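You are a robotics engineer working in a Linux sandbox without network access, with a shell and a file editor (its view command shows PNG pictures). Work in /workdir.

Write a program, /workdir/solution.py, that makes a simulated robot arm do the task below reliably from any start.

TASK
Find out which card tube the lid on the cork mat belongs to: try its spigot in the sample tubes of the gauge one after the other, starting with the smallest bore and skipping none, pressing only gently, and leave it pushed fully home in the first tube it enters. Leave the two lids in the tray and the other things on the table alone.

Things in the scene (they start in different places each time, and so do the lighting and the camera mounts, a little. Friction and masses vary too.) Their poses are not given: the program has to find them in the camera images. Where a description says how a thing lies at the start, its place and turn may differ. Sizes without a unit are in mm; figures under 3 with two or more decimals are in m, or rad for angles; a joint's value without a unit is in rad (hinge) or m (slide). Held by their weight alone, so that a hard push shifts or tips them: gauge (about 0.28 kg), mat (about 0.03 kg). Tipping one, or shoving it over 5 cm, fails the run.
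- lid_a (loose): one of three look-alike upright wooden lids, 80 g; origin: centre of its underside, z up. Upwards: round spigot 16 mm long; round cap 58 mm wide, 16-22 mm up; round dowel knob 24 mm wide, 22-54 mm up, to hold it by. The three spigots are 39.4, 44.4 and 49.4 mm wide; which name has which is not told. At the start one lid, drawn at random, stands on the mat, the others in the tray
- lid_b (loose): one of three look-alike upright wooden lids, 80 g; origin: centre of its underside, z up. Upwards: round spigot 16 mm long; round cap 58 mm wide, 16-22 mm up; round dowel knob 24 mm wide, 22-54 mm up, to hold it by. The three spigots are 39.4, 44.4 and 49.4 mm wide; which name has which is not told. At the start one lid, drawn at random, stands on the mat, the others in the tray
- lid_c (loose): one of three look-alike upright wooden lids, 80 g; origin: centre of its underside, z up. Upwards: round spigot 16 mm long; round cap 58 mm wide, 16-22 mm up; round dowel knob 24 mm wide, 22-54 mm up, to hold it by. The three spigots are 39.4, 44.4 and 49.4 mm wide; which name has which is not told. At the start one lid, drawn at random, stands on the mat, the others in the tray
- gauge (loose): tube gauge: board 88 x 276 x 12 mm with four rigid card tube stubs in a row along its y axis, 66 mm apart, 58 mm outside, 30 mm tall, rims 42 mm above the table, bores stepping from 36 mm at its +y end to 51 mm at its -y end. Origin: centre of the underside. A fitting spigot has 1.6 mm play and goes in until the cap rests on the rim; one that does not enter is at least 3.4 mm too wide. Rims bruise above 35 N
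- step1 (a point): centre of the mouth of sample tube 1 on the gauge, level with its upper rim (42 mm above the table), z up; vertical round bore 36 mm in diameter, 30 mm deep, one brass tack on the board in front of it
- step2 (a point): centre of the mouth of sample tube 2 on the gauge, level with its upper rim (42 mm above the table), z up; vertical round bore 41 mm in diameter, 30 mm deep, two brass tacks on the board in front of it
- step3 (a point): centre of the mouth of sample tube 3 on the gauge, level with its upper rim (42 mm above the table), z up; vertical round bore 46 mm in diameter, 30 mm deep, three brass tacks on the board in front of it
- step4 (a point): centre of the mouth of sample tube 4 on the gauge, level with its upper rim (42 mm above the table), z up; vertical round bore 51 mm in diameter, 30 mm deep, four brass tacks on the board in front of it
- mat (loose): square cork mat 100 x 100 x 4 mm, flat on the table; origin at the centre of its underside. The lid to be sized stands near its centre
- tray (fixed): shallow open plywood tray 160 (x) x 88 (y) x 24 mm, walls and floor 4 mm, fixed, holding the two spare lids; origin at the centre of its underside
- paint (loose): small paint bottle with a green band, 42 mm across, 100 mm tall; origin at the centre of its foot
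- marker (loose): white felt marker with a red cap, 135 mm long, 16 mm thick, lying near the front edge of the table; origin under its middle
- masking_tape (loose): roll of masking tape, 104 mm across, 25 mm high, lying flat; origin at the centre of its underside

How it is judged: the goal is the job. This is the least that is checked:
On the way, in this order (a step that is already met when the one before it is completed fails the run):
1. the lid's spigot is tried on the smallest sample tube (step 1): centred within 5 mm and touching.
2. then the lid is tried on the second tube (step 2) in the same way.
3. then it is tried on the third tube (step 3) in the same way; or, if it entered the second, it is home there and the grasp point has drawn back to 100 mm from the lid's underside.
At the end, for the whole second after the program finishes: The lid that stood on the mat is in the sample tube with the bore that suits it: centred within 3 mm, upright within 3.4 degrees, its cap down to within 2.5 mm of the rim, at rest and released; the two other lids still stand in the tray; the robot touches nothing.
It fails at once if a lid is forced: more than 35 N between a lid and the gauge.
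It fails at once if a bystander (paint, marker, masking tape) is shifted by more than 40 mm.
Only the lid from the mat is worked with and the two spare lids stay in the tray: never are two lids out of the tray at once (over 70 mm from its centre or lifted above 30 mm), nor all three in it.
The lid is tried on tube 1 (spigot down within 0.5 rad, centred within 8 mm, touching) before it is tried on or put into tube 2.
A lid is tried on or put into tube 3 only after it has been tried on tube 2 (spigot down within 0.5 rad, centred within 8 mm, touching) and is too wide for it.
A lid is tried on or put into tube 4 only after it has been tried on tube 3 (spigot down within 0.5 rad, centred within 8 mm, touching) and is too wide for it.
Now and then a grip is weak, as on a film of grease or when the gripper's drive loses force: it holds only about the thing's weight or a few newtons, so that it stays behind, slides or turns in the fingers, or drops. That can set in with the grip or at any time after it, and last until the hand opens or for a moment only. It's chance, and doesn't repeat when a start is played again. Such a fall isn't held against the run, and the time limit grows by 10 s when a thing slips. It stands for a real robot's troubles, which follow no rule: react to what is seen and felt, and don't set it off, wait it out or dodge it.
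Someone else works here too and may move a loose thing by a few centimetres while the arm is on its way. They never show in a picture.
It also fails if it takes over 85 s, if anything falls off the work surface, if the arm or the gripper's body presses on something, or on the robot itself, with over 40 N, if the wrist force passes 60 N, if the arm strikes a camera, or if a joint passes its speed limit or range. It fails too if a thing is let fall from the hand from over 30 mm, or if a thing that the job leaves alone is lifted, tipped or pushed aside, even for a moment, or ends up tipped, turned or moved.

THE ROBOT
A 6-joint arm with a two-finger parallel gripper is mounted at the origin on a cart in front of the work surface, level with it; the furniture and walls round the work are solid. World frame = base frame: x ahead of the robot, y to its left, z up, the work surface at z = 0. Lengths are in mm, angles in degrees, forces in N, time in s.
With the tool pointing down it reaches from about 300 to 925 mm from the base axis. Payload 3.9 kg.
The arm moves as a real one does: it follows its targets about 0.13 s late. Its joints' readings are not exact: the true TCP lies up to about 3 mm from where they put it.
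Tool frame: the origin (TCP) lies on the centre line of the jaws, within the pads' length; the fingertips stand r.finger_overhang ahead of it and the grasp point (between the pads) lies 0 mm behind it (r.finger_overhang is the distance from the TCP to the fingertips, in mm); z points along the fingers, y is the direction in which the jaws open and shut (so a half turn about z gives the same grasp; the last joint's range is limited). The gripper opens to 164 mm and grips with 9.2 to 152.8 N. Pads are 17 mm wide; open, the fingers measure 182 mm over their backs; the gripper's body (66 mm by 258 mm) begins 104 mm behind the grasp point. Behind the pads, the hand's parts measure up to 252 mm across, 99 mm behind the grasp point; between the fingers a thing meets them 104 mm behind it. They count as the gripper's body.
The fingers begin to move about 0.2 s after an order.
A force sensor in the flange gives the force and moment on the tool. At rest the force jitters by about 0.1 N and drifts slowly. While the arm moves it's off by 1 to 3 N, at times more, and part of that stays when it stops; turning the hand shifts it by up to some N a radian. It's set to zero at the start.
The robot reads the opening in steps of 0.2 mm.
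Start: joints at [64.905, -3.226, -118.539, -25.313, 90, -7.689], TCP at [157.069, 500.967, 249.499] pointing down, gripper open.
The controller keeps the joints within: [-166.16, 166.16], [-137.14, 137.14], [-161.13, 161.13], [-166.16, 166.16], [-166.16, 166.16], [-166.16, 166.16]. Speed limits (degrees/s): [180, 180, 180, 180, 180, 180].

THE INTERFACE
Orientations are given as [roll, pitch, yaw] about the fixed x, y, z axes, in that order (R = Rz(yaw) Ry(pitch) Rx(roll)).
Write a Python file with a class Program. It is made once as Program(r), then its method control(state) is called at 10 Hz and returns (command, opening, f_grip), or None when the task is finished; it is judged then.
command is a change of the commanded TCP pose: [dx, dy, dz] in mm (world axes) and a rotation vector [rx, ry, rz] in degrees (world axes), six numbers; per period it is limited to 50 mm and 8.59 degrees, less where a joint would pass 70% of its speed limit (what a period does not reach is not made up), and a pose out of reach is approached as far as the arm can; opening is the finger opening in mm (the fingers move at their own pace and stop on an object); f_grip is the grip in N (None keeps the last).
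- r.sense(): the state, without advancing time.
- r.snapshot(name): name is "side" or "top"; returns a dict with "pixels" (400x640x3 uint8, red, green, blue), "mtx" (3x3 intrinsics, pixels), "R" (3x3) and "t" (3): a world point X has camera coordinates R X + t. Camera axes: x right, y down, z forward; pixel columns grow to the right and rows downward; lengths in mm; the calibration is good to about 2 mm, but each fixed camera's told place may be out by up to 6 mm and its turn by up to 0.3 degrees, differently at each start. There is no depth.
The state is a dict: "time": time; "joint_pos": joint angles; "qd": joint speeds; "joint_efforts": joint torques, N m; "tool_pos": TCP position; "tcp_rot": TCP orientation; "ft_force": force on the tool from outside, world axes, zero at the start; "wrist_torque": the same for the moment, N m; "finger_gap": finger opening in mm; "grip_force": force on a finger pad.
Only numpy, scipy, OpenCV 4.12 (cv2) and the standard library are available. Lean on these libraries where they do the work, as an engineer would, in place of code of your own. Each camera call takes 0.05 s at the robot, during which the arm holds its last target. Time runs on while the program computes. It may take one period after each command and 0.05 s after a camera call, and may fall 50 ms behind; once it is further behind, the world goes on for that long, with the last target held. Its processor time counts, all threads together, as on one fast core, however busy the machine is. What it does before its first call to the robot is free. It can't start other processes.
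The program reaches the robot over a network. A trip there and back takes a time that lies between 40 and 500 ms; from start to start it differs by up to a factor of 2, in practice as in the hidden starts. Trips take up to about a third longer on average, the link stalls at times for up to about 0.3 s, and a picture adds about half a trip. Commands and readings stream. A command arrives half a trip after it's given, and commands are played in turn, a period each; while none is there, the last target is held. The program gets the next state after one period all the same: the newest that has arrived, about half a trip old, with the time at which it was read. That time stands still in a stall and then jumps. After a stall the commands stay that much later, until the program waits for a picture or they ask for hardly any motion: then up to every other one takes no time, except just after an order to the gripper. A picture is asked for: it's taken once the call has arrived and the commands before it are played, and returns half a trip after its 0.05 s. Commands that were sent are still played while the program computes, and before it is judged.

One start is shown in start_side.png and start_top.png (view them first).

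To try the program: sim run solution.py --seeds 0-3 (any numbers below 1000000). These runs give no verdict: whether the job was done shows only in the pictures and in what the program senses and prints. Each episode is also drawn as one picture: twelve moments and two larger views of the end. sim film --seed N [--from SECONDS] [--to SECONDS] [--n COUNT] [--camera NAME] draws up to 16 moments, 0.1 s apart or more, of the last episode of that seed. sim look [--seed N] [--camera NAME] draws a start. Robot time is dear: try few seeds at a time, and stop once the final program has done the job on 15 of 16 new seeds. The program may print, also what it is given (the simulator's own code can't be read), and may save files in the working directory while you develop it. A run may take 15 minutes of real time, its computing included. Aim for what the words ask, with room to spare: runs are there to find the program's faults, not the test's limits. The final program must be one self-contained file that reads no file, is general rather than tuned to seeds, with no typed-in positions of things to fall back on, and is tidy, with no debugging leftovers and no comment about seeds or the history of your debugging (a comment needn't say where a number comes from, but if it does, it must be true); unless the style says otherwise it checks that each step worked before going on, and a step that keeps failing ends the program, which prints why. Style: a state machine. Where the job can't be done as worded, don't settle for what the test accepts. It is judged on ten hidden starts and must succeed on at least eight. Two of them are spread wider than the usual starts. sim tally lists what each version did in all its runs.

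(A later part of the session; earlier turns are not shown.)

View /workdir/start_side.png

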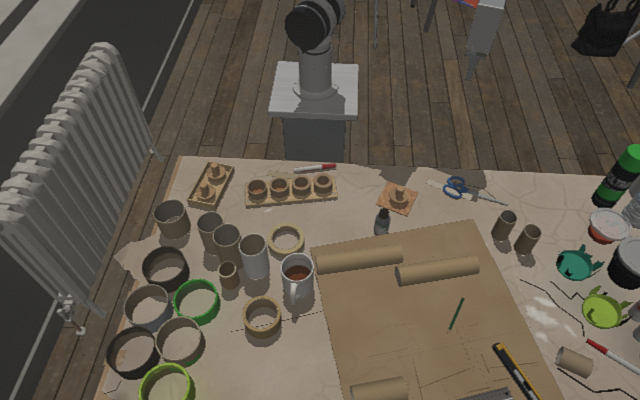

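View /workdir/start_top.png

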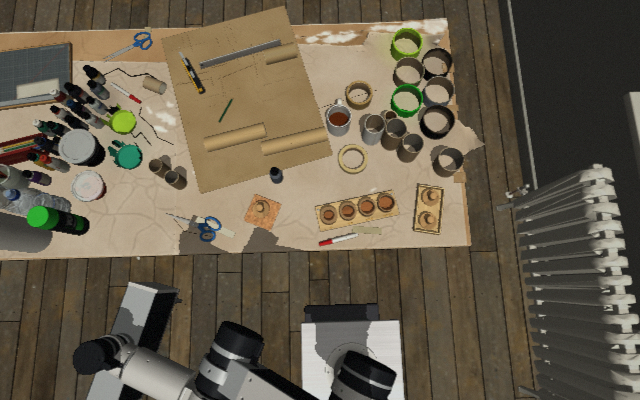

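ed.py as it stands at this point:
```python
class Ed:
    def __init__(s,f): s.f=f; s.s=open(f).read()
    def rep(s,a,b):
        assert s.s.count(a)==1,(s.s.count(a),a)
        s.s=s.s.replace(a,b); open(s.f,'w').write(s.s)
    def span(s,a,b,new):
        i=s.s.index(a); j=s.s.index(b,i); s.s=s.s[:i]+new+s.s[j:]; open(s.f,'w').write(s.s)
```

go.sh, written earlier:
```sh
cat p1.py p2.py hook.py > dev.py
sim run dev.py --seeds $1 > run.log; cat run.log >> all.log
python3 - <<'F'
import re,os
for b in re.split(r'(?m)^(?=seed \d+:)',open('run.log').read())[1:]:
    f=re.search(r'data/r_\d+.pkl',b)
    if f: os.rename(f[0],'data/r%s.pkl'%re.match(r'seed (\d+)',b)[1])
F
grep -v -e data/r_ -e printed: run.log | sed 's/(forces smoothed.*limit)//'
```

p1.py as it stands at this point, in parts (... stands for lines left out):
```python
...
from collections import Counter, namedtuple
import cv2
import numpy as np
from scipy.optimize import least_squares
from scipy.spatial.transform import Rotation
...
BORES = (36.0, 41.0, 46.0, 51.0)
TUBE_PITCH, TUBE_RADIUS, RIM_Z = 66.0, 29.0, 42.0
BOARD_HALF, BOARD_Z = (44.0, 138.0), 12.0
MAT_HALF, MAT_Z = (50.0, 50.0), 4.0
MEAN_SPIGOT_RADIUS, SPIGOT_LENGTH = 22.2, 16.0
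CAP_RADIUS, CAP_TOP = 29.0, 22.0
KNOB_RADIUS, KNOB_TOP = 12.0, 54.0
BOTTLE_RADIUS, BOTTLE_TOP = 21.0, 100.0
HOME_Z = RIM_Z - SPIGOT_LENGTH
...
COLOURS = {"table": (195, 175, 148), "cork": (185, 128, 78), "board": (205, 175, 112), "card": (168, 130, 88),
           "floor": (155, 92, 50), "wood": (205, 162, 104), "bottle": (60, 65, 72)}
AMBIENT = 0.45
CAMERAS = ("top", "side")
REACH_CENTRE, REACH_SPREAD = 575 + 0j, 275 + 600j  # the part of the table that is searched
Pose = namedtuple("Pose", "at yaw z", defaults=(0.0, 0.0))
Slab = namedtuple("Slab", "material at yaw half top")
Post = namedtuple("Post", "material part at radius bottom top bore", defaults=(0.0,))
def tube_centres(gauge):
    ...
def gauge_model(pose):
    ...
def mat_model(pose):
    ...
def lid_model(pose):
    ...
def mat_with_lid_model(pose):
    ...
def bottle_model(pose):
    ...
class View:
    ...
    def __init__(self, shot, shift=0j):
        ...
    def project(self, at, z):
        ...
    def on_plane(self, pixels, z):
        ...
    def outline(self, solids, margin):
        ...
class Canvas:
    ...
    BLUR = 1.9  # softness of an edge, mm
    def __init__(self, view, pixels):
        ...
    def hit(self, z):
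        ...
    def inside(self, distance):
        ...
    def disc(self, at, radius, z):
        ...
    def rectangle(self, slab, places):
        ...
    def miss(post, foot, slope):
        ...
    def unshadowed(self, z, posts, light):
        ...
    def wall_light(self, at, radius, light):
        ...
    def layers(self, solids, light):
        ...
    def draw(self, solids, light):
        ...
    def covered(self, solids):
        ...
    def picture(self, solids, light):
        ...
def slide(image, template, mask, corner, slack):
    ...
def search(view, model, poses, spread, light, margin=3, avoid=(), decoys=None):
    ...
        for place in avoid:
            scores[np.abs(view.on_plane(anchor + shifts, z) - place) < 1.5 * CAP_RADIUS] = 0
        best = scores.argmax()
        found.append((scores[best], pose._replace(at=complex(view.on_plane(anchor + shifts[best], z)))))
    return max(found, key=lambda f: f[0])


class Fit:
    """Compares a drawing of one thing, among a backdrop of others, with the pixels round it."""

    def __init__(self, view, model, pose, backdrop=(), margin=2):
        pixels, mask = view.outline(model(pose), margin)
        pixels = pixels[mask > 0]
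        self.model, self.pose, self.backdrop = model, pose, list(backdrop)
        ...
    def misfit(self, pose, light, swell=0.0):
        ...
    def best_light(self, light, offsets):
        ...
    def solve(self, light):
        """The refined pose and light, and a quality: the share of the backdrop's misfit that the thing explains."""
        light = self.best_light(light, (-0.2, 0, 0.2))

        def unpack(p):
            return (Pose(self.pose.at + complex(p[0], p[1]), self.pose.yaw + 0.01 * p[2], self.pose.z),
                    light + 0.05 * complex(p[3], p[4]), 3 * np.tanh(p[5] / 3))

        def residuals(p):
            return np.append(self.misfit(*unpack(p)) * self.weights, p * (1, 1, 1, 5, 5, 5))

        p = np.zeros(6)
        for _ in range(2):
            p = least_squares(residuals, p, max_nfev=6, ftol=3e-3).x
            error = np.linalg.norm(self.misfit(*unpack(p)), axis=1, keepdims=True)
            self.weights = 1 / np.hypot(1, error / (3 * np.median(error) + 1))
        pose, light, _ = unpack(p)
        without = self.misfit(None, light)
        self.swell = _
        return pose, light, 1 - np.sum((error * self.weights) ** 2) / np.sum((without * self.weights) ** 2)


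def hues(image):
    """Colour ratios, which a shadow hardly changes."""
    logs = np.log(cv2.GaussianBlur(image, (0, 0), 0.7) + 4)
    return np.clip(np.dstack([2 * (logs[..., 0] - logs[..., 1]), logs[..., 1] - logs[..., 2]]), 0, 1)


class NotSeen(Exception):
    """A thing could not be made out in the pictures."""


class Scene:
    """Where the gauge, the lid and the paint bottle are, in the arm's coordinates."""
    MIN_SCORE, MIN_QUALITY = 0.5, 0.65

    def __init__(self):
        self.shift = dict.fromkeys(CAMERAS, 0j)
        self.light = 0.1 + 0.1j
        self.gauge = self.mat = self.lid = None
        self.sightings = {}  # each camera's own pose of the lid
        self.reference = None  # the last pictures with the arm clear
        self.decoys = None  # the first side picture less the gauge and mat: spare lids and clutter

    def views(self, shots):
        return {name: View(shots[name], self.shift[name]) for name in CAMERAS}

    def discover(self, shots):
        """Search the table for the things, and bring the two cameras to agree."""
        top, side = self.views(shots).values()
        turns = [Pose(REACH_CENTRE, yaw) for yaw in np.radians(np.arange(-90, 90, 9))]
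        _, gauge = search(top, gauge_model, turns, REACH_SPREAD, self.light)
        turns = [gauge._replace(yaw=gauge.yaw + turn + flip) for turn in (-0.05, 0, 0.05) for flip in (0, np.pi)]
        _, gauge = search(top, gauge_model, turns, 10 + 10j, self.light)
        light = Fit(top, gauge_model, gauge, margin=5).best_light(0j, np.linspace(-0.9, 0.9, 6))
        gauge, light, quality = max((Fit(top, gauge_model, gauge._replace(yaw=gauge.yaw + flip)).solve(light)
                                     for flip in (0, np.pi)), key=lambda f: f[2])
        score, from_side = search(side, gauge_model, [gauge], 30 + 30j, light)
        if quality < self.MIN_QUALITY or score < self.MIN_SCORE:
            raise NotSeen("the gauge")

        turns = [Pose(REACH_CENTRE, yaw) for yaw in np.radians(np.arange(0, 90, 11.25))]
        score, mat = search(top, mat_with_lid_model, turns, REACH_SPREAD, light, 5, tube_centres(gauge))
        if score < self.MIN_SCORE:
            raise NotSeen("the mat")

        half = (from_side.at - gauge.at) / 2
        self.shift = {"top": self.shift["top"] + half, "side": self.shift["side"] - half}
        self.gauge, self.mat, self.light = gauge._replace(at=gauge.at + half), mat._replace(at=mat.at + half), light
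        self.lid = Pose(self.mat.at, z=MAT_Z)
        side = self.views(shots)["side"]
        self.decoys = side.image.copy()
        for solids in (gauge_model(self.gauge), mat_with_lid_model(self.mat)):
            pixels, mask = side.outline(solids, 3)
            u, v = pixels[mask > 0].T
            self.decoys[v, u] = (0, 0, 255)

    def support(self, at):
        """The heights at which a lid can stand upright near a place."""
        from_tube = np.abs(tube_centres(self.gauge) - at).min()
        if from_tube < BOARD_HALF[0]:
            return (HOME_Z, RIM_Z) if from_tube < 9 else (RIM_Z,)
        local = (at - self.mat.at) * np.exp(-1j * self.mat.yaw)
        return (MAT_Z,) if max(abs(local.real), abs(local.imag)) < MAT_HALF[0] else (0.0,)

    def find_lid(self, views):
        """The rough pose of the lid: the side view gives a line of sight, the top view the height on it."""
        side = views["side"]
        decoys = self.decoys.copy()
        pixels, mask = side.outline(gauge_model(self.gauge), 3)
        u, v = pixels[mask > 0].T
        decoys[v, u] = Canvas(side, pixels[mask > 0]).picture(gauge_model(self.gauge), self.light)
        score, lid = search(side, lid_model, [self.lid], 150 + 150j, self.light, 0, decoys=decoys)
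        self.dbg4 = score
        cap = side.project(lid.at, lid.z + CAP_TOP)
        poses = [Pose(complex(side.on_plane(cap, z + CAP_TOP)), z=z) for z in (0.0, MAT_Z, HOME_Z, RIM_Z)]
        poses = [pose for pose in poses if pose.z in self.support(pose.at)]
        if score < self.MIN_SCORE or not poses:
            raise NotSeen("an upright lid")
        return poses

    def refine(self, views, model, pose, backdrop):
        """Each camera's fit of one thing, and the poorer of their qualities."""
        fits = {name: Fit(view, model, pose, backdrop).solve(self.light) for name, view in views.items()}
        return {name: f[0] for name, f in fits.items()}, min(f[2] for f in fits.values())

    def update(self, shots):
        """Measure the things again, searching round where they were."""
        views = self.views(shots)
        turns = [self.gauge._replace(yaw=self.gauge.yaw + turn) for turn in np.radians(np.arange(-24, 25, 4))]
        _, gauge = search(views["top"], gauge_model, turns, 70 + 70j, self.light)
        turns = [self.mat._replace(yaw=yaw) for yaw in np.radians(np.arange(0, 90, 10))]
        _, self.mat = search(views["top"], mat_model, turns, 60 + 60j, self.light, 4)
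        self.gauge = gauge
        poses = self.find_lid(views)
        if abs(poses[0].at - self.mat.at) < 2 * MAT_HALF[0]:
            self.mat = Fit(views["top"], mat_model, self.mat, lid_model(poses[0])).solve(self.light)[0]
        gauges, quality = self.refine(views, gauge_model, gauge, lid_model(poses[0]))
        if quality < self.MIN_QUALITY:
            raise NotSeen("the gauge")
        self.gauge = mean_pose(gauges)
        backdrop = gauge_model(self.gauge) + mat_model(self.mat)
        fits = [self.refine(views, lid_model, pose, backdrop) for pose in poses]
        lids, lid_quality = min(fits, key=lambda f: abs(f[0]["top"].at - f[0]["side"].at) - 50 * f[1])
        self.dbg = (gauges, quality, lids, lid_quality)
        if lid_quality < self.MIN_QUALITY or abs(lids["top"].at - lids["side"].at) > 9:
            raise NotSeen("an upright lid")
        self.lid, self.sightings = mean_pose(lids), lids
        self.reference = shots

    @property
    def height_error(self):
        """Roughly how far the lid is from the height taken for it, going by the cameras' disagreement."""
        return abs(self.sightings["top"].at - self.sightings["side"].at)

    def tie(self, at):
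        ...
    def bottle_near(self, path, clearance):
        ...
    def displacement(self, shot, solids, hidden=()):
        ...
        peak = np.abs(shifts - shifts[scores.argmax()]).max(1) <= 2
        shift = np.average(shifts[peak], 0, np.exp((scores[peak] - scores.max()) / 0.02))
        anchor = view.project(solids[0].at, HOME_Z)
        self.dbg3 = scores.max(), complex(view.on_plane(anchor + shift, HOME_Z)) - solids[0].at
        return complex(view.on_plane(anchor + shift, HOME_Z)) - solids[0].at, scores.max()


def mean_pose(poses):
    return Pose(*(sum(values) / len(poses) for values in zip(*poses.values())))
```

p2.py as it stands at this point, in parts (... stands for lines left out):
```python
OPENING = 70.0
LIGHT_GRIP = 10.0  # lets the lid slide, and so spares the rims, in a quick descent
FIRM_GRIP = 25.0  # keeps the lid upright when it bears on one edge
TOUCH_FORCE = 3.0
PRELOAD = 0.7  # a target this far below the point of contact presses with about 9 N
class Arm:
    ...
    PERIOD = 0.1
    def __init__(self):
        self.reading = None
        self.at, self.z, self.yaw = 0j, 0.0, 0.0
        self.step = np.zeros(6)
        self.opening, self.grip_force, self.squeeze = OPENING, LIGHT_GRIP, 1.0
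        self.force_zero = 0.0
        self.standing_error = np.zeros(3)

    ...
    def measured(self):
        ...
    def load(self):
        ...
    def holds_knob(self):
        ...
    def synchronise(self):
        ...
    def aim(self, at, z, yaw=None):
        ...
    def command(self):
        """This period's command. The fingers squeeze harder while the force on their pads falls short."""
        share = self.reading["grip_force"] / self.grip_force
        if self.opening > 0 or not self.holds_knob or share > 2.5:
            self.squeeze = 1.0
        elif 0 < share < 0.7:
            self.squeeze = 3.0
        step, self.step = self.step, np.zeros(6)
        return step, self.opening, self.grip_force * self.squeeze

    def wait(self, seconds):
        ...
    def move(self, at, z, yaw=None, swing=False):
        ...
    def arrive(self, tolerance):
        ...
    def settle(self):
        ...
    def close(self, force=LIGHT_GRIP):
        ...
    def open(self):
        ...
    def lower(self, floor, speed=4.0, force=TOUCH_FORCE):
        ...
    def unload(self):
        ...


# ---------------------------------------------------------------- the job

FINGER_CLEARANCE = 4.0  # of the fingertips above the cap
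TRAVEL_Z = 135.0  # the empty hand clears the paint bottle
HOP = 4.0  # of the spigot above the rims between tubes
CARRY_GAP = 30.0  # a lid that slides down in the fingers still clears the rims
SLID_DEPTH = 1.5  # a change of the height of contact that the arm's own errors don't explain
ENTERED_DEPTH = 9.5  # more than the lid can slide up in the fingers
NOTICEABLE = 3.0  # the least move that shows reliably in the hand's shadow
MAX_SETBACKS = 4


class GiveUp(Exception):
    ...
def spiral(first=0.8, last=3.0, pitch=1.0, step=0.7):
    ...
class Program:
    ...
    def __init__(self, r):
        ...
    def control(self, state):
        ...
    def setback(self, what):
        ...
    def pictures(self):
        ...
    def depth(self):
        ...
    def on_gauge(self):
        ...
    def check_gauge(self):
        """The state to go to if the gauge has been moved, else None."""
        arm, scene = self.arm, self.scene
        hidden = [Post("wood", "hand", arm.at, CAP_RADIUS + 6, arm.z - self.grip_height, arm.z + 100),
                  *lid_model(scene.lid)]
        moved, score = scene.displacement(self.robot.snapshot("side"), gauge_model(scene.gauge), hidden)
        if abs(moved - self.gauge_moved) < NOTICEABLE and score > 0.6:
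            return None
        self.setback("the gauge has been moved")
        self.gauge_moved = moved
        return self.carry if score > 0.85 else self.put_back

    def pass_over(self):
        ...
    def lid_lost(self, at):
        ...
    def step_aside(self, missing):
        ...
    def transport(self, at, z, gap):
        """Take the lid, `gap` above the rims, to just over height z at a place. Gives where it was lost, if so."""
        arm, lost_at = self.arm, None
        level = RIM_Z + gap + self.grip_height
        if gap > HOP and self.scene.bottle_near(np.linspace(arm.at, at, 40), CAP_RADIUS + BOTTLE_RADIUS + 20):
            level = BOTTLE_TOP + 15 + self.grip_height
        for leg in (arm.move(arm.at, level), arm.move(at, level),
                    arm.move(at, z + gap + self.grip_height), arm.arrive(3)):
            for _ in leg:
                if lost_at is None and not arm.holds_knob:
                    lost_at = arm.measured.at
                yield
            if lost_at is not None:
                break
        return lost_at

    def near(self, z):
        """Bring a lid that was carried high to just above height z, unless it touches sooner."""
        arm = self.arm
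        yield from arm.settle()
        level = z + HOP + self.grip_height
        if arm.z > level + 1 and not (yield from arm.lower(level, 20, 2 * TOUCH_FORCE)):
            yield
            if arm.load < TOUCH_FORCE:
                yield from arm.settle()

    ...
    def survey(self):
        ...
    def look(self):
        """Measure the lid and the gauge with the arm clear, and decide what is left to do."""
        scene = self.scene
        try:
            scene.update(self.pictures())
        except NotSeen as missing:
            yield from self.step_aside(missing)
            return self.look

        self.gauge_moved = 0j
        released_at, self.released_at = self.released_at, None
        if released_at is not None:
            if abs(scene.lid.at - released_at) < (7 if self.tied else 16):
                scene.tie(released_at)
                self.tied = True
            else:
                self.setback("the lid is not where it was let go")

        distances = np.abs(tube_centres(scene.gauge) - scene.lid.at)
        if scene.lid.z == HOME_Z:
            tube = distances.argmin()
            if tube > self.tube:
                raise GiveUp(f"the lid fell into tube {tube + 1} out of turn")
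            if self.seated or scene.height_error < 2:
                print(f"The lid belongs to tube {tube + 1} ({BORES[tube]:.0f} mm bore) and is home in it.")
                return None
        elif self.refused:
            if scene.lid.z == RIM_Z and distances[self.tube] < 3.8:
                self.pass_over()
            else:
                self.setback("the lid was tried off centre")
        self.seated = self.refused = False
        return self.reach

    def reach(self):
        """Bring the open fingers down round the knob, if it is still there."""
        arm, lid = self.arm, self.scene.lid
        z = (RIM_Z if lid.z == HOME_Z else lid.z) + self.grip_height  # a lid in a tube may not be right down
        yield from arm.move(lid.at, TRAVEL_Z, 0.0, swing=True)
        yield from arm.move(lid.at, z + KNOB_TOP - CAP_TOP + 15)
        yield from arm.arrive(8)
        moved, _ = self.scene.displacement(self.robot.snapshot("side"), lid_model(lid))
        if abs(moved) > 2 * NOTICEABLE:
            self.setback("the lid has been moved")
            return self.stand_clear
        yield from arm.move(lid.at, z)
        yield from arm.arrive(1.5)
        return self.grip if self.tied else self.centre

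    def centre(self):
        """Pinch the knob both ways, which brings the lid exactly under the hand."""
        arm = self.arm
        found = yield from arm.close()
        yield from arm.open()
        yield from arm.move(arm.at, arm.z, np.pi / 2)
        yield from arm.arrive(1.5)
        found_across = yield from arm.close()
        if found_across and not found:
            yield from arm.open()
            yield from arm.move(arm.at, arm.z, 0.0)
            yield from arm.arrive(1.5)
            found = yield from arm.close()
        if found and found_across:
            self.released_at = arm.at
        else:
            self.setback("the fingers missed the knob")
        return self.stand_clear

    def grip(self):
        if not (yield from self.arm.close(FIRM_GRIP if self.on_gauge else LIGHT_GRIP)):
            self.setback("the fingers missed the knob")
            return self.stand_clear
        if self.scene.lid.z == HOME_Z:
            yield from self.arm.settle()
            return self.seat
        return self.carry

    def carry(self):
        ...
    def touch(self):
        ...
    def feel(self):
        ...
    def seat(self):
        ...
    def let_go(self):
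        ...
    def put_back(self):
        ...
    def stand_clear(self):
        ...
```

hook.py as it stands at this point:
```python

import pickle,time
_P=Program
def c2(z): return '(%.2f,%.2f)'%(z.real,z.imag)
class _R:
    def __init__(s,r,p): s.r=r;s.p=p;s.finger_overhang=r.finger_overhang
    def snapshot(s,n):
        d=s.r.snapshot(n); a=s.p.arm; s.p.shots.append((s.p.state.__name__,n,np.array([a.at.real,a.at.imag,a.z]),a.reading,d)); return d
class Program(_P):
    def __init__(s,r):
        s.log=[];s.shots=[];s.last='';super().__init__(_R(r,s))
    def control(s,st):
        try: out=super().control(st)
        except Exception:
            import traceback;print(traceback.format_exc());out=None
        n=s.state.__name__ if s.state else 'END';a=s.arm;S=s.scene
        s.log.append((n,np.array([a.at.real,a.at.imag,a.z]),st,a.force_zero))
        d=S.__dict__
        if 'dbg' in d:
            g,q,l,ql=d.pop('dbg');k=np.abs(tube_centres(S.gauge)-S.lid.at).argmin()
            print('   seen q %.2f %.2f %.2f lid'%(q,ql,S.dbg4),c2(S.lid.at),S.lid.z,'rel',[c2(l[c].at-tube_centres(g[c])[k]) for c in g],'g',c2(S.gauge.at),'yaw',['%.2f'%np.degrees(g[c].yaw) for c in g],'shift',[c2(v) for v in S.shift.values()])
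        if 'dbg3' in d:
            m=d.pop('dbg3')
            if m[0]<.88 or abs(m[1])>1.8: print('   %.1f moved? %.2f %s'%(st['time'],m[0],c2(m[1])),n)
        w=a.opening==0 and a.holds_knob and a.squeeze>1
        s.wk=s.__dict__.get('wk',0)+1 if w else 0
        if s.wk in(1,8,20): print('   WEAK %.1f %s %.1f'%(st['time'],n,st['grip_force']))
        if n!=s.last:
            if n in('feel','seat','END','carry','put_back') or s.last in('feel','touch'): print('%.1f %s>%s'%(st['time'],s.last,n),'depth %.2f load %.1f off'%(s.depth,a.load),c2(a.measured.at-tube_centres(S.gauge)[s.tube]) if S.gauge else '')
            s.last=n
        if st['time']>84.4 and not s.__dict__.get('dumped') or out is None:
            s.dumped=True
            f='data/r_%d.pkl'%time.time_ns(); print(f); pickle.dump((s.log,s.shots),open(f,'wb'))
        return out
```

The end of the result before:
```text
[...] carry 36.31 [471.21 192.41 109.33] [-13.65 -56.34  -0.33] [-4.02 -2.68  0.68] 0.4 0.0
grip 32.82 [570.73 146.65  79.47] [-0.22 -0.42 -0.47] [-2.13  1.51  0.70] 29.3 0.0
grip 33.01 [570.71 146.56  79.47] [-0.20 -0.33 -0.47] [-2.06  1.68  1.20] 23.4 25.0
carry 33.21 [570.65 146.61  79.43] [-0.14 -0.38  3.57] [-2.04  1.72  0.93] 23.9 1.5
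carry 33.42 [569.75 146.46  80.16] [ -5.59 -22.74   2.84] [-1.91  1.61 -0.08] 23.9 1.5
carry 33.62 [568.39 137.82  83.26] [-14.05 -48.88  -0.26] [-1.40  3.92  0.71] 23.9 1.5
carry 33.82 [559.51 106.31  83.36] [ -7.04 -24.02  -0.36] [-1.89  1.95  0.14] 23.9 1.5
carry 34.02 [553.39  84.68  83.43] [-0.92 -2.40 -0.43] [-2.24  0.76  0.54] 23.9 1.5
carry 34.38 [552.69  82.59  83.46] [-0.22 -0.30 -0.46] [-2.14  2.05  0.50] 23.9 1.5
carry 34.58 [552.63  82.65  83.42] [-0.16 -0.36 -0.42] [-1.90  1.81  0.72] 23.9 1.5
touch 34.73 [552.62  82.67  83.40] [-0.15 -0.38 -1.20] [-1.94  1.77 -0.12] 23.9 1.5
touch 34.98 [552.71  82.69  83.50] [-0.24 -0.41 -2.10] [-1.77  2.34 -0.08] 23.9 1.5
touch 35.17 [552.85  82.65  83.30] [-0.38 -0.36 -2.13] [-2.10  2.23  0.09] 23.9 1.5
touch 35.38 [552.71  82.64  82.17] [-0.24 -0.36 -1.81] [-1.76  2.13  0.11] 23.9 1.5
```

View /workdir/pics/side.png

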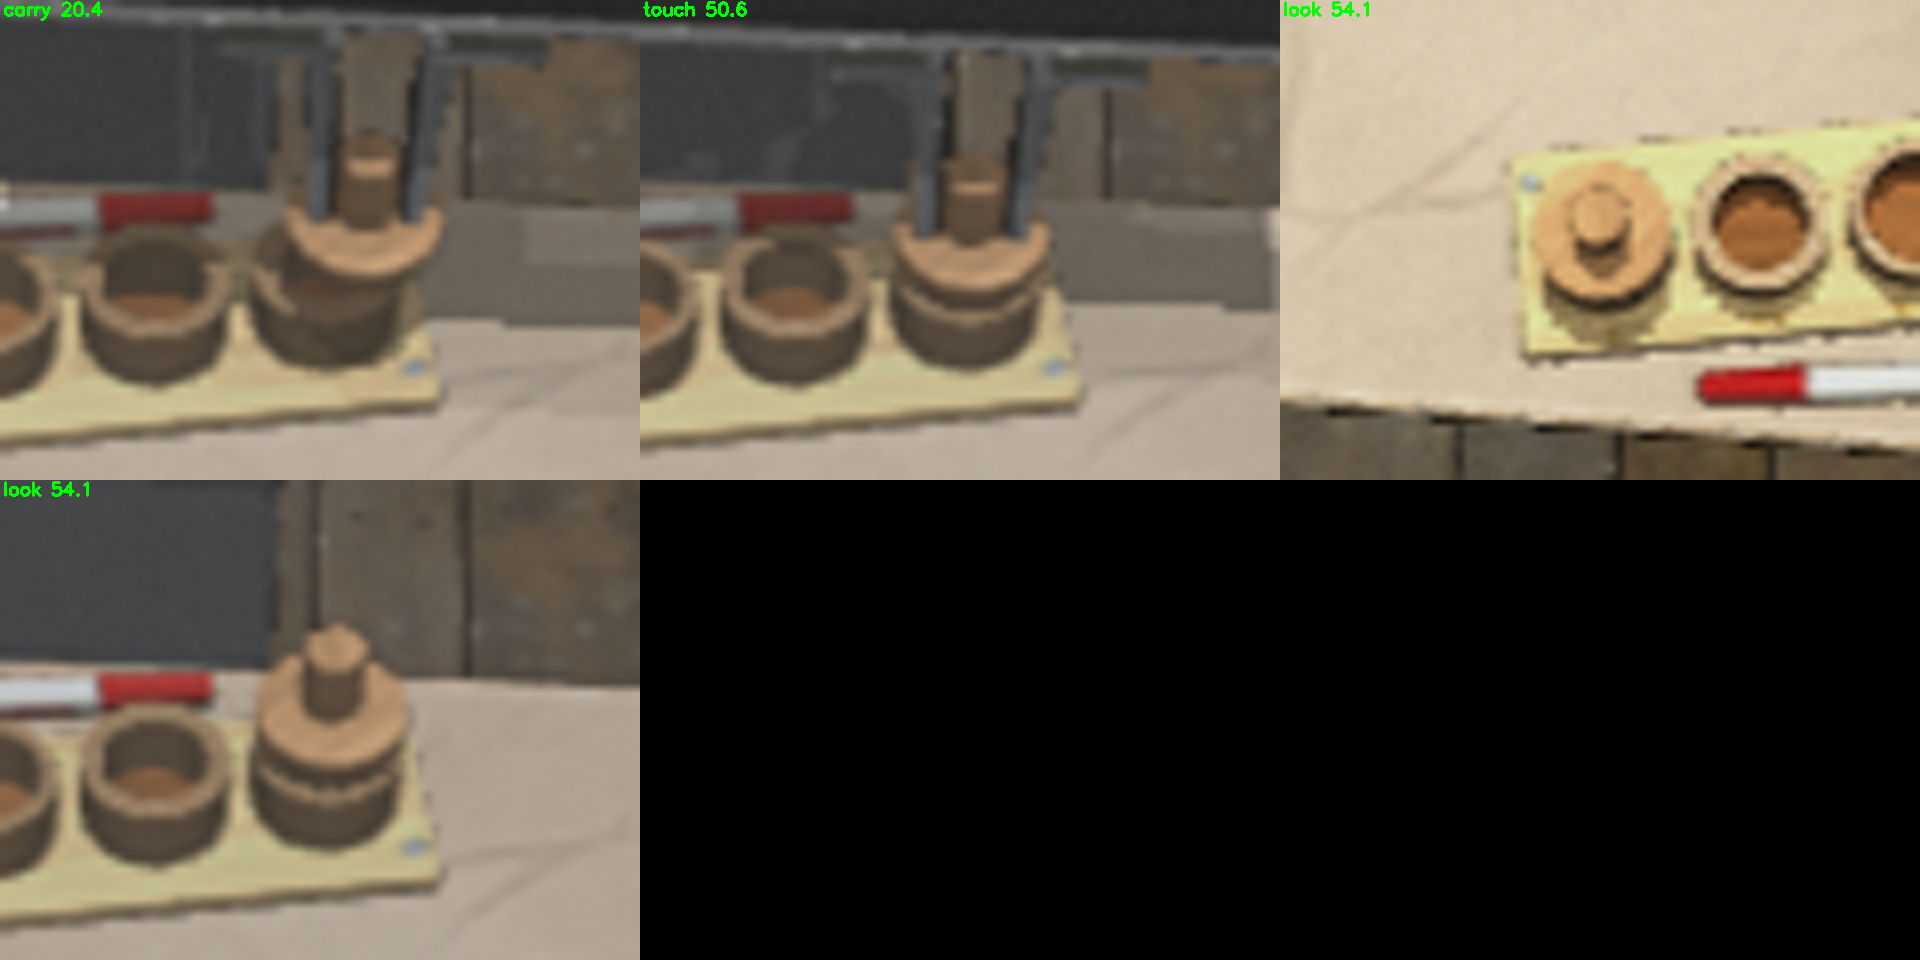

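```bash
cd /workdir; python3 - <<'E'
from ed import Ed
e=Ed('p1.py')
e.span('    def find_lid','    @property\n    def height_error','''    def find_gauge(self, views):
        """Each camera's pose of the gauge, fitted without the lid."""
        turns = [self.gauge._replace(yaw=self.gauge.yaw + turn) for turn in np.radians(np.arange(-20, 21, 4))]
        _, top = search(views["top"], gauge_model, turns, 70 + 70j, self.light)
        _, side = search(views["side"], gauge_model, [top], 8 + 8j, self.light)
        return {"top": top, "side": side}

    def find_lid(self, side):
        """The poses that the lid may have: where its line of sight meets a surface it can stand on."""
        decoys = self.decoys.copy()
        pixels, mask = side.outline(gauge_model(self.gauge), 3)
        u, v = pixels[mask > 0].T
        decoys[v, u] = Canvas(side, pixels[mask > 0]).picture(gauge_model(self.gauge), self.light)
        score, lid = search(side, lid_model, [self.lid], 150 + 150j, self.light, 0, decoys=decoys)
        self.dbg4 = score
        cap = side.project(lid.at, lid.z + CAP_TOP)
        poses = [Pose(complex(side.on_plane(cap, z + CAP_TOP)), z=z) for z in (0.0, MAT_Z, HOME_Z, RIM_Z)]
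        poses = [pose for pose in poses if pose.z in self.support(pose.at)]
        if score < self.MIN_SCORE or not poses:
            raise NotSeen("an upright lid")
        return poses

    def update(self, shots):
        """Measure the things again, searching round where they were."""
        views = self.views(shots)
        gauges = self.find_gauge(views)
        self.gauge = gauges["side"]
        turns = [self.mat._replace(yaw=yaw) for yaw in np.radians(np.arange(0, 90, 10))]
        _, self.mat = search(views["top"], mat_model, turns, 60 + 60j, self.light, 4)
        poses = self.find_lid(views["side"])
        if abs(poses[0].at - self.mat.at) < 2 * MAT_HALF[0]:
            self.mat = Fit(views["top"], mat_model, self.mat, lid_model(poses[0])).solve(self.light).pose

        fits = {name: Fit(views[name], gauge_model, gauges[name], lid_model(poses[0])).solve(self.light)
                for name in CAMERAS}
        gauges, quality = combine(fits)
        if quality < self.MIN_QUALITY:
            raise NotSeen("the gauge")
        self.gauge = mean_pose(gauges)

        def fit_lid(name, pose):
            start = pose._replace(at=pose.at + gauges[name].at - gauges["side"].at)
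            return Fit(views[name], lid_model, start, gauge_model(gauges[name]) + mat_model(self.mat)).solve(self.light)

        # At the lid's true height the two cameras agree on its place.
        lids, lid_quality = min((combine({name: fit_lid(name, pose) for name in CAMERAS}) for pose in poses),
                                key=lambda option: disagreement(option[0]) - 50 * option[1])
        self.dbg = (gauges, quality, lids, lid_quality)
        if lid_quality < self.MIN_QUALITY or disagreement(lids) > 9:
            raise NotSeen("an upright lid")
        self.lid, self.sightings, self.reference = mean_pose(lids), lids, shots

''')
e.rep('''"""Each camera's pose of the gauge, fitted without the lid."""''','''"""Each camera's rough pose of the gauge."""''')
e.span('    @property\n    def height_error','    def tie','')
e.s=e.s[:e.s.index('\n\ndef mean_pose')]
e.rep('''class NotSeen''','''def combine(fits):
    """The cameras' poses of one thing, and their mean quality."""
    return {name: fit.pose for name, fit in fits.items()}, np.mean([fit.quality for fit in fits.values()])


def mean_pose(poses):
    return Pose(*(sum(values) / len(poses) for values in zip(*poses.values())))


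def disagreement(poses):
    """Distance between the cameras' places for a thing: about the error in the height taken for it."""
    return abs(poses["top"].at - poses["side"].at)


class NotSeen''')
e.rep('''        self.swell = _
        return pose, light, 1 - np.sum((error * self.weights) ** 2) / np.sum((without * self.weights) ** 2)''','''        return Fitted(pose, light, 1 - np.sum((error * self.weights) ** 2) / np.sum((without * self.weights) ** 2))''')
e.rep('class Fit:','Fitted = namedtuple("Fitted", "pose light quality")\n\n\nclass Fit:')
e.rep("key=lambda f: f[2])","key=lambda fit: fit.quality)")
e.rep("0.5, 0.65","0.45, 0.6")
e=Ed('p2.py')
e.span('''        """This period's command''','\n    def wait','''        step, self.step = self.step, np.zeros(6)
        return step, self.opening, self.grip_force
''')
e.rep("self.opening, self.grip_force, self.squeeze = OPENING, LIGHT_GRIP, 1.0","self.opening, self.grip_force = OPENING, LIGHT_GRIP")
e.rep("scene.height_error < 2","disagreement(scene.sightings) < 2")
e.rep("score > 0.6:","score > 0.5:");e.rep("score > 0.85","score > 0.62")
e.rep("CARRY_GAP = 30.0  # a lid that slides down in the fingers still clears the rims","CARRY_GAP = 24.0  # a lid that has slid most of the way down the fingers still clears the rims")
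e.rep("arm, lost_at = self.arm, None","arm = self.arm")
e.span("                if lost_at is None and","\n    def near",'''                yield
                if not arm.holds_knob:
                    return arm.measured.at
        return None
''')
e.rep("arm.move(at, level),","arm.move(at, level, 0.0),")
e.rep('''        yield from arm.move(lid.at, z)
''','''        to_tube = min(tube_centres(self.scene.gauge) - lid.at, key=abs)
        if lid.z < BOARD_Z and abs(to_tube) < TUBE_RADIUS + OPENING / 2 + 15:  # keep the fingers off the tube
            yield from arm.move(lid.at, arm.z, np.angle(to_tube ** 2) / 2)
        yield from arm.move(lid.at, z)
''')
e=Ed('hook.py')
e.rep("a.squeeze>1","0<st['grip_force']<.8*a.grip_force");e.rep("if s.wk in(1,8,20):","if s.wk==2:")
E
cat > t3.py <<'E'
from p1 import *
import pickle,sys
from multiprocessing import Pool
c2=lambda z:'(%.1f,%.1f)'%(z.real,z.imag)
dx=complex(sys.argv[1])
def one(i):
    log,shots=pickle.load(open(f'data/r{i}.pkl','rb'));S=Scene();out=f'{i}: '
    sh=[s for s in shots if s[0] in('survey','look')];tprev=0
    first=[l for l in log if l[0]=='centre'][0][1]
    for a,b in zip(sh[::2],sh[1::2]):
        d={'top':a[4],'side':b[4]};t=a[3]['time']
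        rel=[l for l in log if tprev<l[2]['time']<t and l[0] in('let_go','centre')];tprev=t
        p=rel[-1][1] if rel else first;at=complex(*p[:2])
        if dx:
            for n in d:
                v=View(d[n],S.shift[n]);m=bottle_model(Pose(at+dx));px,mk=v.outline(m,0);u,w=px[mk>0].T
                d[n]['pixels'][w,u]=Canvas(v,px[mk>0]).picture(m,S.light)
        try:
            if a[0]=='survey': S.discover(d);continue
            if rel: S.lid=Pose(at,z=p[2]-37)
            S.update(d);g,q,l,ql=S.dbg;k=np.abs(tube_centres(S.gauge)-S.lid.at).argmin()
            out+='| z%d %.2f %.2f %.2f '%(S.lid.z,q,ql,S.dbg4)+(''.join(c2(l[c].at-tube_centres(g[c])[k]) for c in g) if S.lid.z>9 else c2(S.lid.at-at))
            if rel:S.tie(at)
        except NotSeen as e: out+='| NOT %s %.2f'%(e,S.dbg4)
    return out
for o in Pool(4).map(one,eval(sys.argv[2])): print(o)
E
export OMP_NUM_THREADS=1; for d in 0 80+5j 100-10j; do echo == $d; python3 t3.py $d "range(1,13)" | cut -c1-260; done
```

```text
== 0
1: | z4 0.97 0.91 0.83 (0.0,0.0)| z4 0.97 0.91 0.83 (-2.7,3.2)| z42 0.96 0.81 0.75 (0.5,-0.4)(0.7,-0.5)| z26 0.95 0.86 0.83 (0.6,-0.3)(-1.7,0.5)
2: | z4 0.97 0.96 0.91 (-0.0,0.0)| z4 0.97 0.96 0.91 (7.1,1.9)| z4 0.97 0.96 0.92 (-0.4,-0.2)| z4 0.97 0.96 0.92 (-2.6,-11.2)| z42 0.96 0.92 0.93 (-0.3,1.8)(-0.4,0.3)| z26 0.96 0.85 0.89 (-0.3,0.6)(0.3,1.5)
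3: | z4 0.97 0.92 0.91 (-0.0,0.0)| z4 0.97 0.91 0.91 (0.8,-2.7)| z4 0.97 0.93 0.94 (-0.4,0.2)| z42 0.96 0.86 0.92 (-0.2,0.7)(-1.9,0.5)| z26 0.96 0.82 0.93 (-0.1,-0.1)(-0.9,-0.1)
4: | z4 0.98 0.95 0.94 (-0.0,-0.0)| z4 0.98 0.95 0.93 (-4.0,-2.6)| z42 0.97 0.93 0.95 (-0.8,0.8)(-0.8,0.5)| z42 0.97 0.94 0.95 (-1.4,0.5)(-1.4,0.2)| z26 0.97 0.88 0.94 (-0.3,0.6)(-0.7,0.4)
5: | z4 0.97 0.93 0.93 (0.0,-0.0)| z4 0.97 0.94 0.95 (-2.2,-1.5)| z42 0.97 0.94 0.95 (-0.3,-0.1)(-1.2,0.0)| z26 0.97 0.91 0.96 (0.1,0.1)(-0.7,0.4)
6: | z4 0.96 0.93 0.89 (0.0,-0.0)| z4 0.96 0.94 0.91 (2.6,1.8)| z42 0.95 0.89 0.91 (-0.4,1.2)(-1.7,0.4)| z26 0.96 0.82 0.93 (0.1,0.3)(-0.8,0.2)
7: | z4 0.97 0.96 0.94 (0.0,0.0)| z4 0.97 0.96 0.95 (-0.9,0.1)| z42 0.96 0.89 0.92 (-0.1,-0.0)(-0.7,-0.1)| z26 0.96 0.86 0.96 (0.1,0.2)(-1.3,-0.2)
8: | z4 0.97 0.93 0.95 (-0.0,0.2)| z4 0.97 0.94 0.92 (-2.3,-4.0)| z42 0.96 0.91 0.93 (0.2,-0.6)(-0.5,-0.4)| z26 0.97 0.87 0.94 (0.0,0.0)(-1.2,0.1)
9: | z4 0.97 0.94 0.90 (-0.0,-0.0)| z4 0.97 0.94 0.92 (1.9,1.3)| z4 0.97 0.94 0.92 (-0.3,-0.4)| z4 0.97 0.94 0.93 (5.1,2.7)| z42 0.96 0.85 0.87 (-0.0,0.2)(1.1,-0.4)| z42 0.96 0.86 0.87 (0.2,0.3)(0.6,-0.4)| z42 0.96 0.86 0.87 (0.2,0.3)(0.6,-0.4)| z42 0.96 0.86 
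10: | z4 0.96 0.88 0.95 (-0.1,-0.0)| z4 0.96 0.88 0.91 (-2.5,4.0)| z42 0.95 0.90 0.95 (-0.1,-0.2)(-0.8,0.4)| z26 0.95 0.87 0.96 (-0.2,-0.2)(-0.9,0.4)
11: | z4 0.97 0.95 0.91 (-0.0,0.0)| z4 0.97 0.95 0.92 (-3.3,-2.8)| z42 0.96 0.88 0.90 (-0.4,0.2)(0.1,0.7)| z42 0.96 0.90 0.88 (0.9,-0.4)(1.3,0.0)| z26 0.96 0.79 0.81 (0.3,-0.1)(-0.0,-0.3)
12: | z4 0.96 0.90 0.91 (0.0,-0.0)| z4 0.96 0.91 0.95 (-1.9,0.8)| z42 0.96 0.90 0.93 (-0.9,0.3)(-1.0,0.2)| z26 0.96 0.83 0.93 (-0.6,-0.5)(-0.9,-0.1)
== 80+5j
1: | z4 0.97 0.88 0.61 (-0.3,-0.1)| z4 0.97 0.88 0.63 (-3.0,3.1)| z42 0.94 0.76 0.72 (0.3,-0.2)(-0.3,-0.9)| z26 0.95 0.84 0.83 (0.6,-0.3)(-2.2,0.3)
2: | z4 0.97 0.94 0.82 (-0.2,0.1)| NOT an upright lid 0.68| NOT an upright lid 0.66| z4 0.97 0.95 0.91 (4.2,-9.0)| z42 0.95 0.91 0.89 (-0.3,2.0)(-1.2,0.4)| z26 0.95 0.84 0.90 (-0.3,0.6)(-0.2,1.4)
3: | z4 0.97 0.89 0.74 (-0.3,-0.7)| z4 0.97 0.87 0.70 (0.4,-3.3)| z4 0.97 0.87 0.75 (-0.4,-0.1)| z42 0.95 0.86 0.89 (-0.1,0.7)(-1.5,0.5)| z26 0.95 0.81 0.92 (-0.1,0.2)(-1.1,-0.2)
4: | z4 0.98 0.89 0.77 (-0.4,-0.6)| z4 0.98 0.94 0.84 (-4.4,-3.0)| z42 0.96 0.94 0.93 (-0.1,0.7)(-0.7,0.6)| z42 0.96 0.94 0.95 (-1.4,0.5)(-1.3,0.2)| z26 0.97 0.86 0.94 (-0.3,0.8)(-0.9,0.7)
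5: | z4 0.97 0.92 0.79 (-0.2,-0.3)| z4 0.97 0.91 0.82 (-2.4,-1.7)| z42 0.96 0.94 0.95 (-0.3,-0.1)(-1.4,-0.0)| z26 0.96 0.90 0.95 (0.1,0.1)(-0.8,0.4)
6: | z4 0.96 0.89 0.79 (-0.9,-0.1)| z4 0.96 0.90 0.69 (1.8,1.7)| z42 0.94 0.89 0.90 (-0.4,1.1)(-1.9,0.6)| z26 0.95 0.80 0.92 (0.1,-0.1)(-1.0,0.1)
7: | z4 0.97 0.92 0.77 (-0.2,-0.5)| z4 0.97 0.93 0.76 (-1.2,-0.5)| z42 0.95 0.89 0.90 (-0.3,0.2)(-1.0,-0.1)| z26 0.95 0.81 0.93 (0.2,0.1)(-1.4,0.0)
8: | z4 0.97 0.91 0.64 (0.1,-0.4)| z4 0.97 0.89 0.70 (-2.8,-5.4)| z42 0.96 0.91 0.94 (0.4,-0.6)(-1.0,-0.1)| z26 0.96 0.85 0.94 (0.1,0.0)(-1.5,0.3)
9: | z4 0.97 0.92 0.80 (-0.7,-0.1)| z4 0.97 0.92 0.78 (2.0,0.8)| z4 0.97 0.92 0.79 (-0.5,-0.4)| z4 0.97 0.87 0.59 (2.9,2.1)| z42 0.94 0.82 0.84 (-0.0,0.3)(0.3,-0.4)| z42 0.96 0.86 0.87 (0.3,0.3)(0.6,-0.4)| z42 0.96 0.86 0.87 (0.2,0.3)(0.6,-0.4)| z42 0.96 0.86 
10: | z4 0.96 0.87 0.64 (0.1,0.0)| z4 0.96 0.87 0.63 (-2.2,4.0)| z42 0.94 0.89 0.95 (-0.1,-0.2)(-0.4,0.5)| z26 0.93 0.83 0.91 (-0.2,-0.1)(-1.2,0.8)
11: | z4 0.97 0.85 0.63 (-4.2,-0.7)| z4 0.97 0.89 0.78 (-4.5,-3.1)| z42 0.93 0.86 0.87 (-0.4,0.1)(-0.6,0.4)| z42 0.93 0.90 0.88 (0.9,-0.4)(1.1,-0.2)| z26 0.94 0.76 0.71 (0.3,-0.1)(-0.2,0.9)
12: | NOT an upright lid 0.45| z0 0.96 0.75 0.77 (-5.1,1.4)| z42 0.94 0.89 0.92 (-0.4,-0.3)(-1.6,-0.2)| z26 0.95 0.82 0.93 (-0.6,-0.5)(-1.1,-0.3)
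== 100-10j
1: | z4 0.97 0.89 0.82 (0.5,0.0)| z4 0.97 0.90 0.82 (-2.4,3.2)| z42 0.96 0.81 0.74 (0.5,-0.3)(0.2,-0.5)| z26 0.95 0.86 0.83 (0.6,-0.3)(-1.9,0.4)
2: | z4 0.97 0.95 0.90 (0.2,0.2)| z4 0.97 0.95 0.88 (6.9,1.7)| z4 0.97 0.96 0.92 (0.1,0.0)| z4 0.97 0.95 0.90 (-2.7,-11.2)| z42 0.95 0.92 0.93 (-0.3,1.8)(-0.4,0.3)| z26 0.95 0.85 0.89 (-0.3,0.6)(0.5,1.5)
3: | z4 0.97 0.91 0.90 (0.0,0.0)| z4 0.97 0.90 0.90 (0.9,-2.7)| z4 0.97 0.91 0.93 (-0.3,-0.1)| z42 0.95 0.85 0.92 (-0.5,0.1)(-2.0,0.5)| z26 0.96 0.82 0.93 (-0.1,-0.0)(-1.0,-0.2)
4: | z4 0.98 0.94 0.93 (0.1,0.1)| z4 0.98 0.95 0.92 (-4.0,-2.6)| z42 0.97 0.93 0.95 (-0.8,0.8)(-0.7,0.6)| z42 0.97 0.94 0.95 (-1.4,0.5)(-1.3,0.2)| z26 0.97 0.88 0.94 (-0.3,0.7)(-0.8,0.4)
5: | z4 0.97 0.92 0.91 (-0.0,-0.1)| z4 0.97 0.93 0.95 (-2.1,-1.5)| z42 0.97 0.94 0.95 (-0.3,-0.1)(-1.4,0.1)| z26 0.97 0.91 0.96 (0.1,0.1)(-0.7,0.5)
6: | z4 0.96 0.91 0.89 (-0.1,0.0)| z4 0.96 0.93 0.88 (2.5,2.0)| z42 0.95 0.89 0.89 (-0.5,1.1)(-2.1,0.6)| z26 0.95 0.81 0.93 (0.0,-0.1)(-0.9,0.2)
7: | z4 0.97 0.95 0.94 (0.0,0.0)| z4 0.97 0.95 0.94 (-0.9,0.1)| z42 0.96 0.89 0.93 (-0.3,0.2)(-0.8,-0.0)| z26 0.96 0.86 0.96 (0.2,0.1)(-1.3,-0.2)
8: | z4 0.97 0.93 0.93 (-0.0,0.2)| z4 0.97 0.93 0.92 (-2.3,-4.0)| z42 0.96 0.91 0.93 (0.2,-0.6)(-0.6,-0.5)| z26 0.96 0.86 0.94 (0.0,-0.0)(-1.2,0.1)
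9: | z4 0.97 0.93 0.90 (0.1,0.2)| z4 0.97 0.93 0.92 (2.3,1.2)| z4 0.97 0.93 0.93 (-0.3,-0.4)| z4 0.97 0.92 0.88 (5.2,2.7)| z42 0.95 0.84 0.84 (-0.1,0.2)(0.6,-0.3)| z42 0.96 0.86 0.87 (0.3,0.3)(0.6,-0.4)| z42 0.96 0.86 0.87 (0.2,0.3)(0.6,-0.4)| z42 0.96 0.86 0.
10: | z4 0.96 0.87 0.92 (0.0,0.0)| z4 0.96 0.88 0.89 (-2.4,4.0)| z42 0.95 0.90 0.96 (-0.1,-0.2)(-1.2,0.6)| z26 0.94 0.87 0.96 (-0.2,-0.2)(-0.8,0.5)
11: | z4 0.97 0.94 0.84 (0.0,0.1)| z4 0.97 0.93 0.86 (-4.1,-2.8)| z42 0.95 0.88 0.89 (-0.3,0.2)(-0.4,0.9)| z42 0.95 0.91 0.88 (0.9,-0.4)(1.2,0.2)| z26 0.95 0.79 0.81 (0.5,0.6)(0.4,0.7)
12: | z4 0.96 0.90 0.92 (0.1,0.0)| z4 0.96 0.90 0.94 (-1.9,0.8)| z42 0.95 0.90 0.93 (-0.9,0.3)(-1.3,0.3)| z26 0.96 0.83 0.93 (-0.6,-0.5)(-0.9,-0.0)
```

```bash
cd /workdir; python3 - <<'E'
from ed import Ed
e=Ed('p1.py')
e.rep('''        turns = [self.mat._replace(yaw=yaw) for yaw in np.radians(np.arange(0, 90, 10))]
        _, self.mat = search(views["top"], mat_model, turns, 60 + 60j, self.light, 4)
''','''        self.mat = self.find_mat(views["top"])
''')
e.rep('''    def find_lid''','''    def find_mat(self, top):
        """The rough pose of the mat, with or without the lid on it."""
        turns = [self.mat._replace(yaw=self.mat.yaw + turn) for turn in np.radians(np.arange(-45, 45, 15))]
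        return max((search(top, model, turns, 60 + 60j, self.light, 4) for model in (mat_model, mat_with_lid_model)),
                   key=lambda found: found[0])[1]

    def find_lid''')
e=Ed('p2.py')
e.rep('''            self.setback("the fingers missed the knob")
            return self.stand_clear''','''            self.setback("the fingers missed the knob")
            self.tied = self.on_gauge  # elsewhere, centre the lid and tie the cameras afresh
            return self.stand_clear''')
E
cp hook.py hook0.py
cat >> hook.py <<'E'
_Q=Program
class Program(_Q):
    n=0;k=0
    def reach(s):
        if s.tied and s.n==0:
            s.n=1; s.grip_height+=12; r=yield from super().reach(); s.grip_height-=12; return r
        if s.tube==1 and s.k==0:
            s.k=1; d=2.3*np.exp(1j*(time.time_ns()%6283)/1000); print('INJECT',c2(d)); s.scene.gauge=s.scene.gauge._replace(at=s.scene.gauge.at+d)
        return (yield from super().reach())
E
bash go.sh 5-8 | cut -c1-130 | grep -v -e drawn -e " 4.0 rel"
cp hook0.py hook.py; cat >> hook.py <<'E'
_Q=Program
class Program(_Q):
    n=0
    def carry(s):
        if s.n==0:
            s.n=1;a=s.arm;c=tube_centres(s.scene.gauge);p=c[0]+(c[0]-c[1])*72/66
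            yield from a.move(a.at,62);yield from a.move(p,60);yield from a.arrive(2);yield from a.open();yield from a.move(p,103);yield from a.move(c[0],135)
            return s.lid_lost(c[0])
        return (yield from super().carry())
E
bash go.sh 3 | cut -c1-130| grep -v drawn; cp hook0.py hook.py
```

```text
seed 5: ran (56.39 s, 3.82 s of it while the program computed)
  peaks : {'wrist_N': 20.08, 'joint_speed': 0.49}
    18.1 grip>carry depth 25.58 load 0.6 off (-125.00,196.52)
    22.2 touch>let_go depth -10.78 load 5.7 off (0.26,-0.18)
    Tube 1: does not enter.
    INJECT (-1.92,-1.27)
       seen q 0.97 0.94 0.95 lid (583.47,101.36) 42.0 rel ['(-1.39,-0.07)', '(-2.49,-0.04)'] g (570.71,1.97) yaw ['-7.63', '-7.20'
    31.1 grip>carry depth -0.10 load 1.4 off (8.57,66.60)
    34.5 touch>feel depth 0.12 load 13.7 off (1.25,-0.16)
    Tube 2: does not enter.
    39.2 feel>carry depth 0.10 load 8.6 off (11.45,63.76)
    42.7 touch>feel depth 0.41 load 7.2 off (0.69,-0.21)
    45.2 feel>touch depth 2.23 load 0.3 off (-0.41,1.06)
    49.4 touch>seat depth 16.11 load 11.2 off (-0.02,2.03)
    The lid belongs to tube 3 (46 mm bore) and is home in it.
       seen q 0.97 0.92 0.96 lid (565.65,-28.59) 26.0 rel ['(0.58,0.40)', '(-0.54,0.41)'] g (570.32,3.68) yaw ['-8.35', '-7.98'] s
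    53.8 stand_clear>END depth -165.07 load 1.0 off (-380.66,521.52)
seed 6: ran (64.05 s, 4.81 s of it while the program computed)
  peaks : {'wrist_N': 19.7, 'joint_speed': 0.51}
    17.9 grip>carry depth 25.51 load 0.5 off (-89.91,335.06)
    23.7 touch>let_go depth -7.90 load 5.6 off (0.46,-0.21)
    Trying again: the lid is not where it was let go.
    Trying again: the lid was tried off centre.
       seen q 0.95 0.88 0.87 lid (532.79,64.32) 42.0 rel ['(-7.85,1.23)', '(-8.70,0.41)'] g (533.68,-35.23) yaw ['-4.18', '-4.37']
    32.9 grip>carry depth -0.02 load 0.8 off (-8.26,0.79)
    35.8 touch>let_go depth 0.07 load 8.7 off (0.91,-0.07)
    Tube 1: does not enter.
    INJECT (1.38,1.84)
       seen q 0.95 0.90 0.89 lid (541.06,63.50) 42.0 rel ['(0.11,0.98)', '(-1.15,0.37)'] g (535.56,-34.06) yaw ['-4.21', '-4.37'] 
    45.3 grip>carry depth -0.02 load 0.8 off (3.05,64.57)
    48.9 touch>feel depth 0.25 load 11.5 off (1.19,-0.14)
    52.7 feel>touch depth 2.17 load 0.3 off (-0.77,-2.65)
    56.9 touch>seat depth 16.03 load 11.4 off (0.85,-2.92)
    The lid belongs to tube 2 (41 mm bore) and is home in it.
       seen q 0.96 0.85 0.92 lid (537.98,-3.90) 26.0 rel ['(0.54,-0.63)', '(-0.75,-0.30)'] g (535.52,-36.33) yaw ['-4.34', '-4.55'
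    61.4 stand_clear>END depth -164.89 load 1.2 off (-353.44,494.98)
seed 7: ran (47.68 s, 4.08 s of it while the program computed)
  peaks : {'wrist_N': 21.23, 'joint_speed': 0.46}
    17.7 grip>carry depth 25.51 load 0.6 off (34.78,136.60)
    22.0 touch>let_go depth -11.39 load 7.8 off (0.86,0.13)
    Tube 1: does not enter.
    INJECT (0.85,2.14)
       seen q 0.96 0.89 0.89 lid (480.88,132.86) 42.0 rel ['(-0.70,-0.03)', '(-1.38,-0.29)'] g (466.76,37.46) yaw ['-9.32', '-9.29
       28.5 moved? 0.92 (2.27,-0.04) reach
    30.3 grip>carry depth -0.04 load 1.3 off (8.83,62.89)
    33.4 touch>feel depth 0.12 load 8.3 off (0.61,-0.13)
    36.9 feel>touch depth 1.96 load 0.3 off (-1.66,-2.78)
    41.0 touch>seat depth 16.07 load 11.9 off (0.08,-2.72)
    The lid belongs to tube 2 (41 mm bore) and is home in it.
       seen q 0.96 0.86 0.96 lid (471.37,67.42) 26.0 rel ['(0.42,-0.35)', '(-1.07,-0.34)'] g (466.36,35.19) yaw ['-9.29', '-9.30']
    45.0 stand_clear>END depth -166.11 load 0.7 off (-297.47,425.13)
seed 8: ran (48.75 s, 3.91 s of it while the program computed)
  peaks : {'wrist_N': 22.02, 'joint_speed': 0.47}; upsets: ['gauge was moved 16 mm at 20.0 s']
       5.7 moved? 0.72 (-0.97,1.48) reach
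       17.0 moved? 0.71 (-0.87,2.12) reach
    19.0 grip>carry depth 25.55 load 0.4 off (-65.13,118.96)
    Trying again: the gauge has been moved.
       20.5 moved? 0.93 (9.73,12.80) carry
       21.4 moved? 0.91 (9.73,12.77) carry
    23.6 touch>let_go depth -15.09 load 7.9 off (9.93,12.76)
    Tube 1: does not enter.
    INJECT (0.48,2.25)
       seen q 0.96 0.92 0.91 lid (562.84,128.79) 42.0 rel ['(0.08,-0.86)', '(-0.90,-0.62)'] g (581.06,34.31) yaw ['10.11', '10.05'
       30.4 moved? 0.82 (-1.05,0.12) reach
    32.3 grip>carry depth -0.06 load 1.6 off (-12.34,61.97)
    35.6 touch>feel depth 0.07 load 8.9 off (0.79,-0.14)
    37.4 feel>touch depth 1.62 load -0.3 off (-0.23,-1.88)
    41.9 touch>seat depth 16.02 load 15.0 off (2.54,-1.43)
    The lid belongs to tube 2 (41 mm bore) and is home in it.
       seen q 0.97 0.89 0.94 lid (576.66,65.52) 26.0 rel ['(0.05,0.76)', '(-1.01,1.01)'] g (582.80,32.12) yaw ['9.93', '9.83'] shi
    46.3 stand_clear>END depth -166.05 load 0.6 off (-400.57,431.05)
4 run
seed 3: ran (84.81 s, 7.16 s of it while the program computed)
  peaks : {'wrist_N': 9.86, 'joint_speed': 0.47}; upsets: ['gauge was moved 25 mm at 19.9 s']
       seen q 0.97 0.92 0.90 lid (490.95,238.23) 4.0 rel ['(-59.23,244.62)', '(-57.49,244.49)'] g (554.08,-105.21) yaw ['2.93', '2
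       seen q 0.97 0.91 0.92 lid (490.95,238.23) 4.0 rel ['(-58.99,242.39)', '(-56.16,241.37)'] g (553.28,-102.54) yaw ['2.92', '2
    19.2 grip>carry depth 37.57 load 0.4 off (-57.37,242.20)
    Trying again: the lid slipped out of the fingers.
       seen q 0.97 0.83 0.78 lid (543.80,75.97) 0.0 rel ['(8.70,62.86)', '(5.28,66.39)'] g (541.00,-87.57) yaw ['2.62', '2.22'] sh
    Trying again: the fingers missed the knob.
       seen q 0.97 0.90 0.95 lid (538.86,75.20) 0.0 rel ['(2.35,63.96)', '(1.69,63.83)'] g (541.03,-87.61) yaw ['2.63', '2.23'] sh
       seen q 0.97 0.89 0.92 lid (538.86,75.20) 0.0 rel ['(0.74,63.66)', '(1.33,63.74)'] g (542.02,-87.41) yaw ['2.62', '2.23'] sh
    54.7 grip>carry depth 41.58 load 0.8 off (1.25,64.02)
    61.2 touch>let_go depth -0.02 load 9.9 off (0.95,-0.09)
    Tube 1: does not enter.
       seen q 0.96 0.89 0.92 lid (537.83,11.50) 42.0 rel ['(0.01,0.73)', '(-1.32,0.71)'] g (542.63,-88.14) yaw ['2.60', '2.20'] sh
    70.7 grip>carry depth -0.11 load 1.2 off (-3.36,66.70)
    77.9 touch>seat depth 15.94 load 10.0 off (0.99,-0.41)
    The lid belongs to tube 2 (41 mm bore) and is home in it.
       seen q 0.96 0.80 0.94 lid (541.25,-55.16) 26.0 rel ['(-0.13,-0.36)', '(-1.09,0.20)'] g (543.25,-88.06) yaw ['2.62', '2.22']
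    82.3 stand_clear>END depth -167.33 load 1.4 off (-370.09,550.93)
1 run
```

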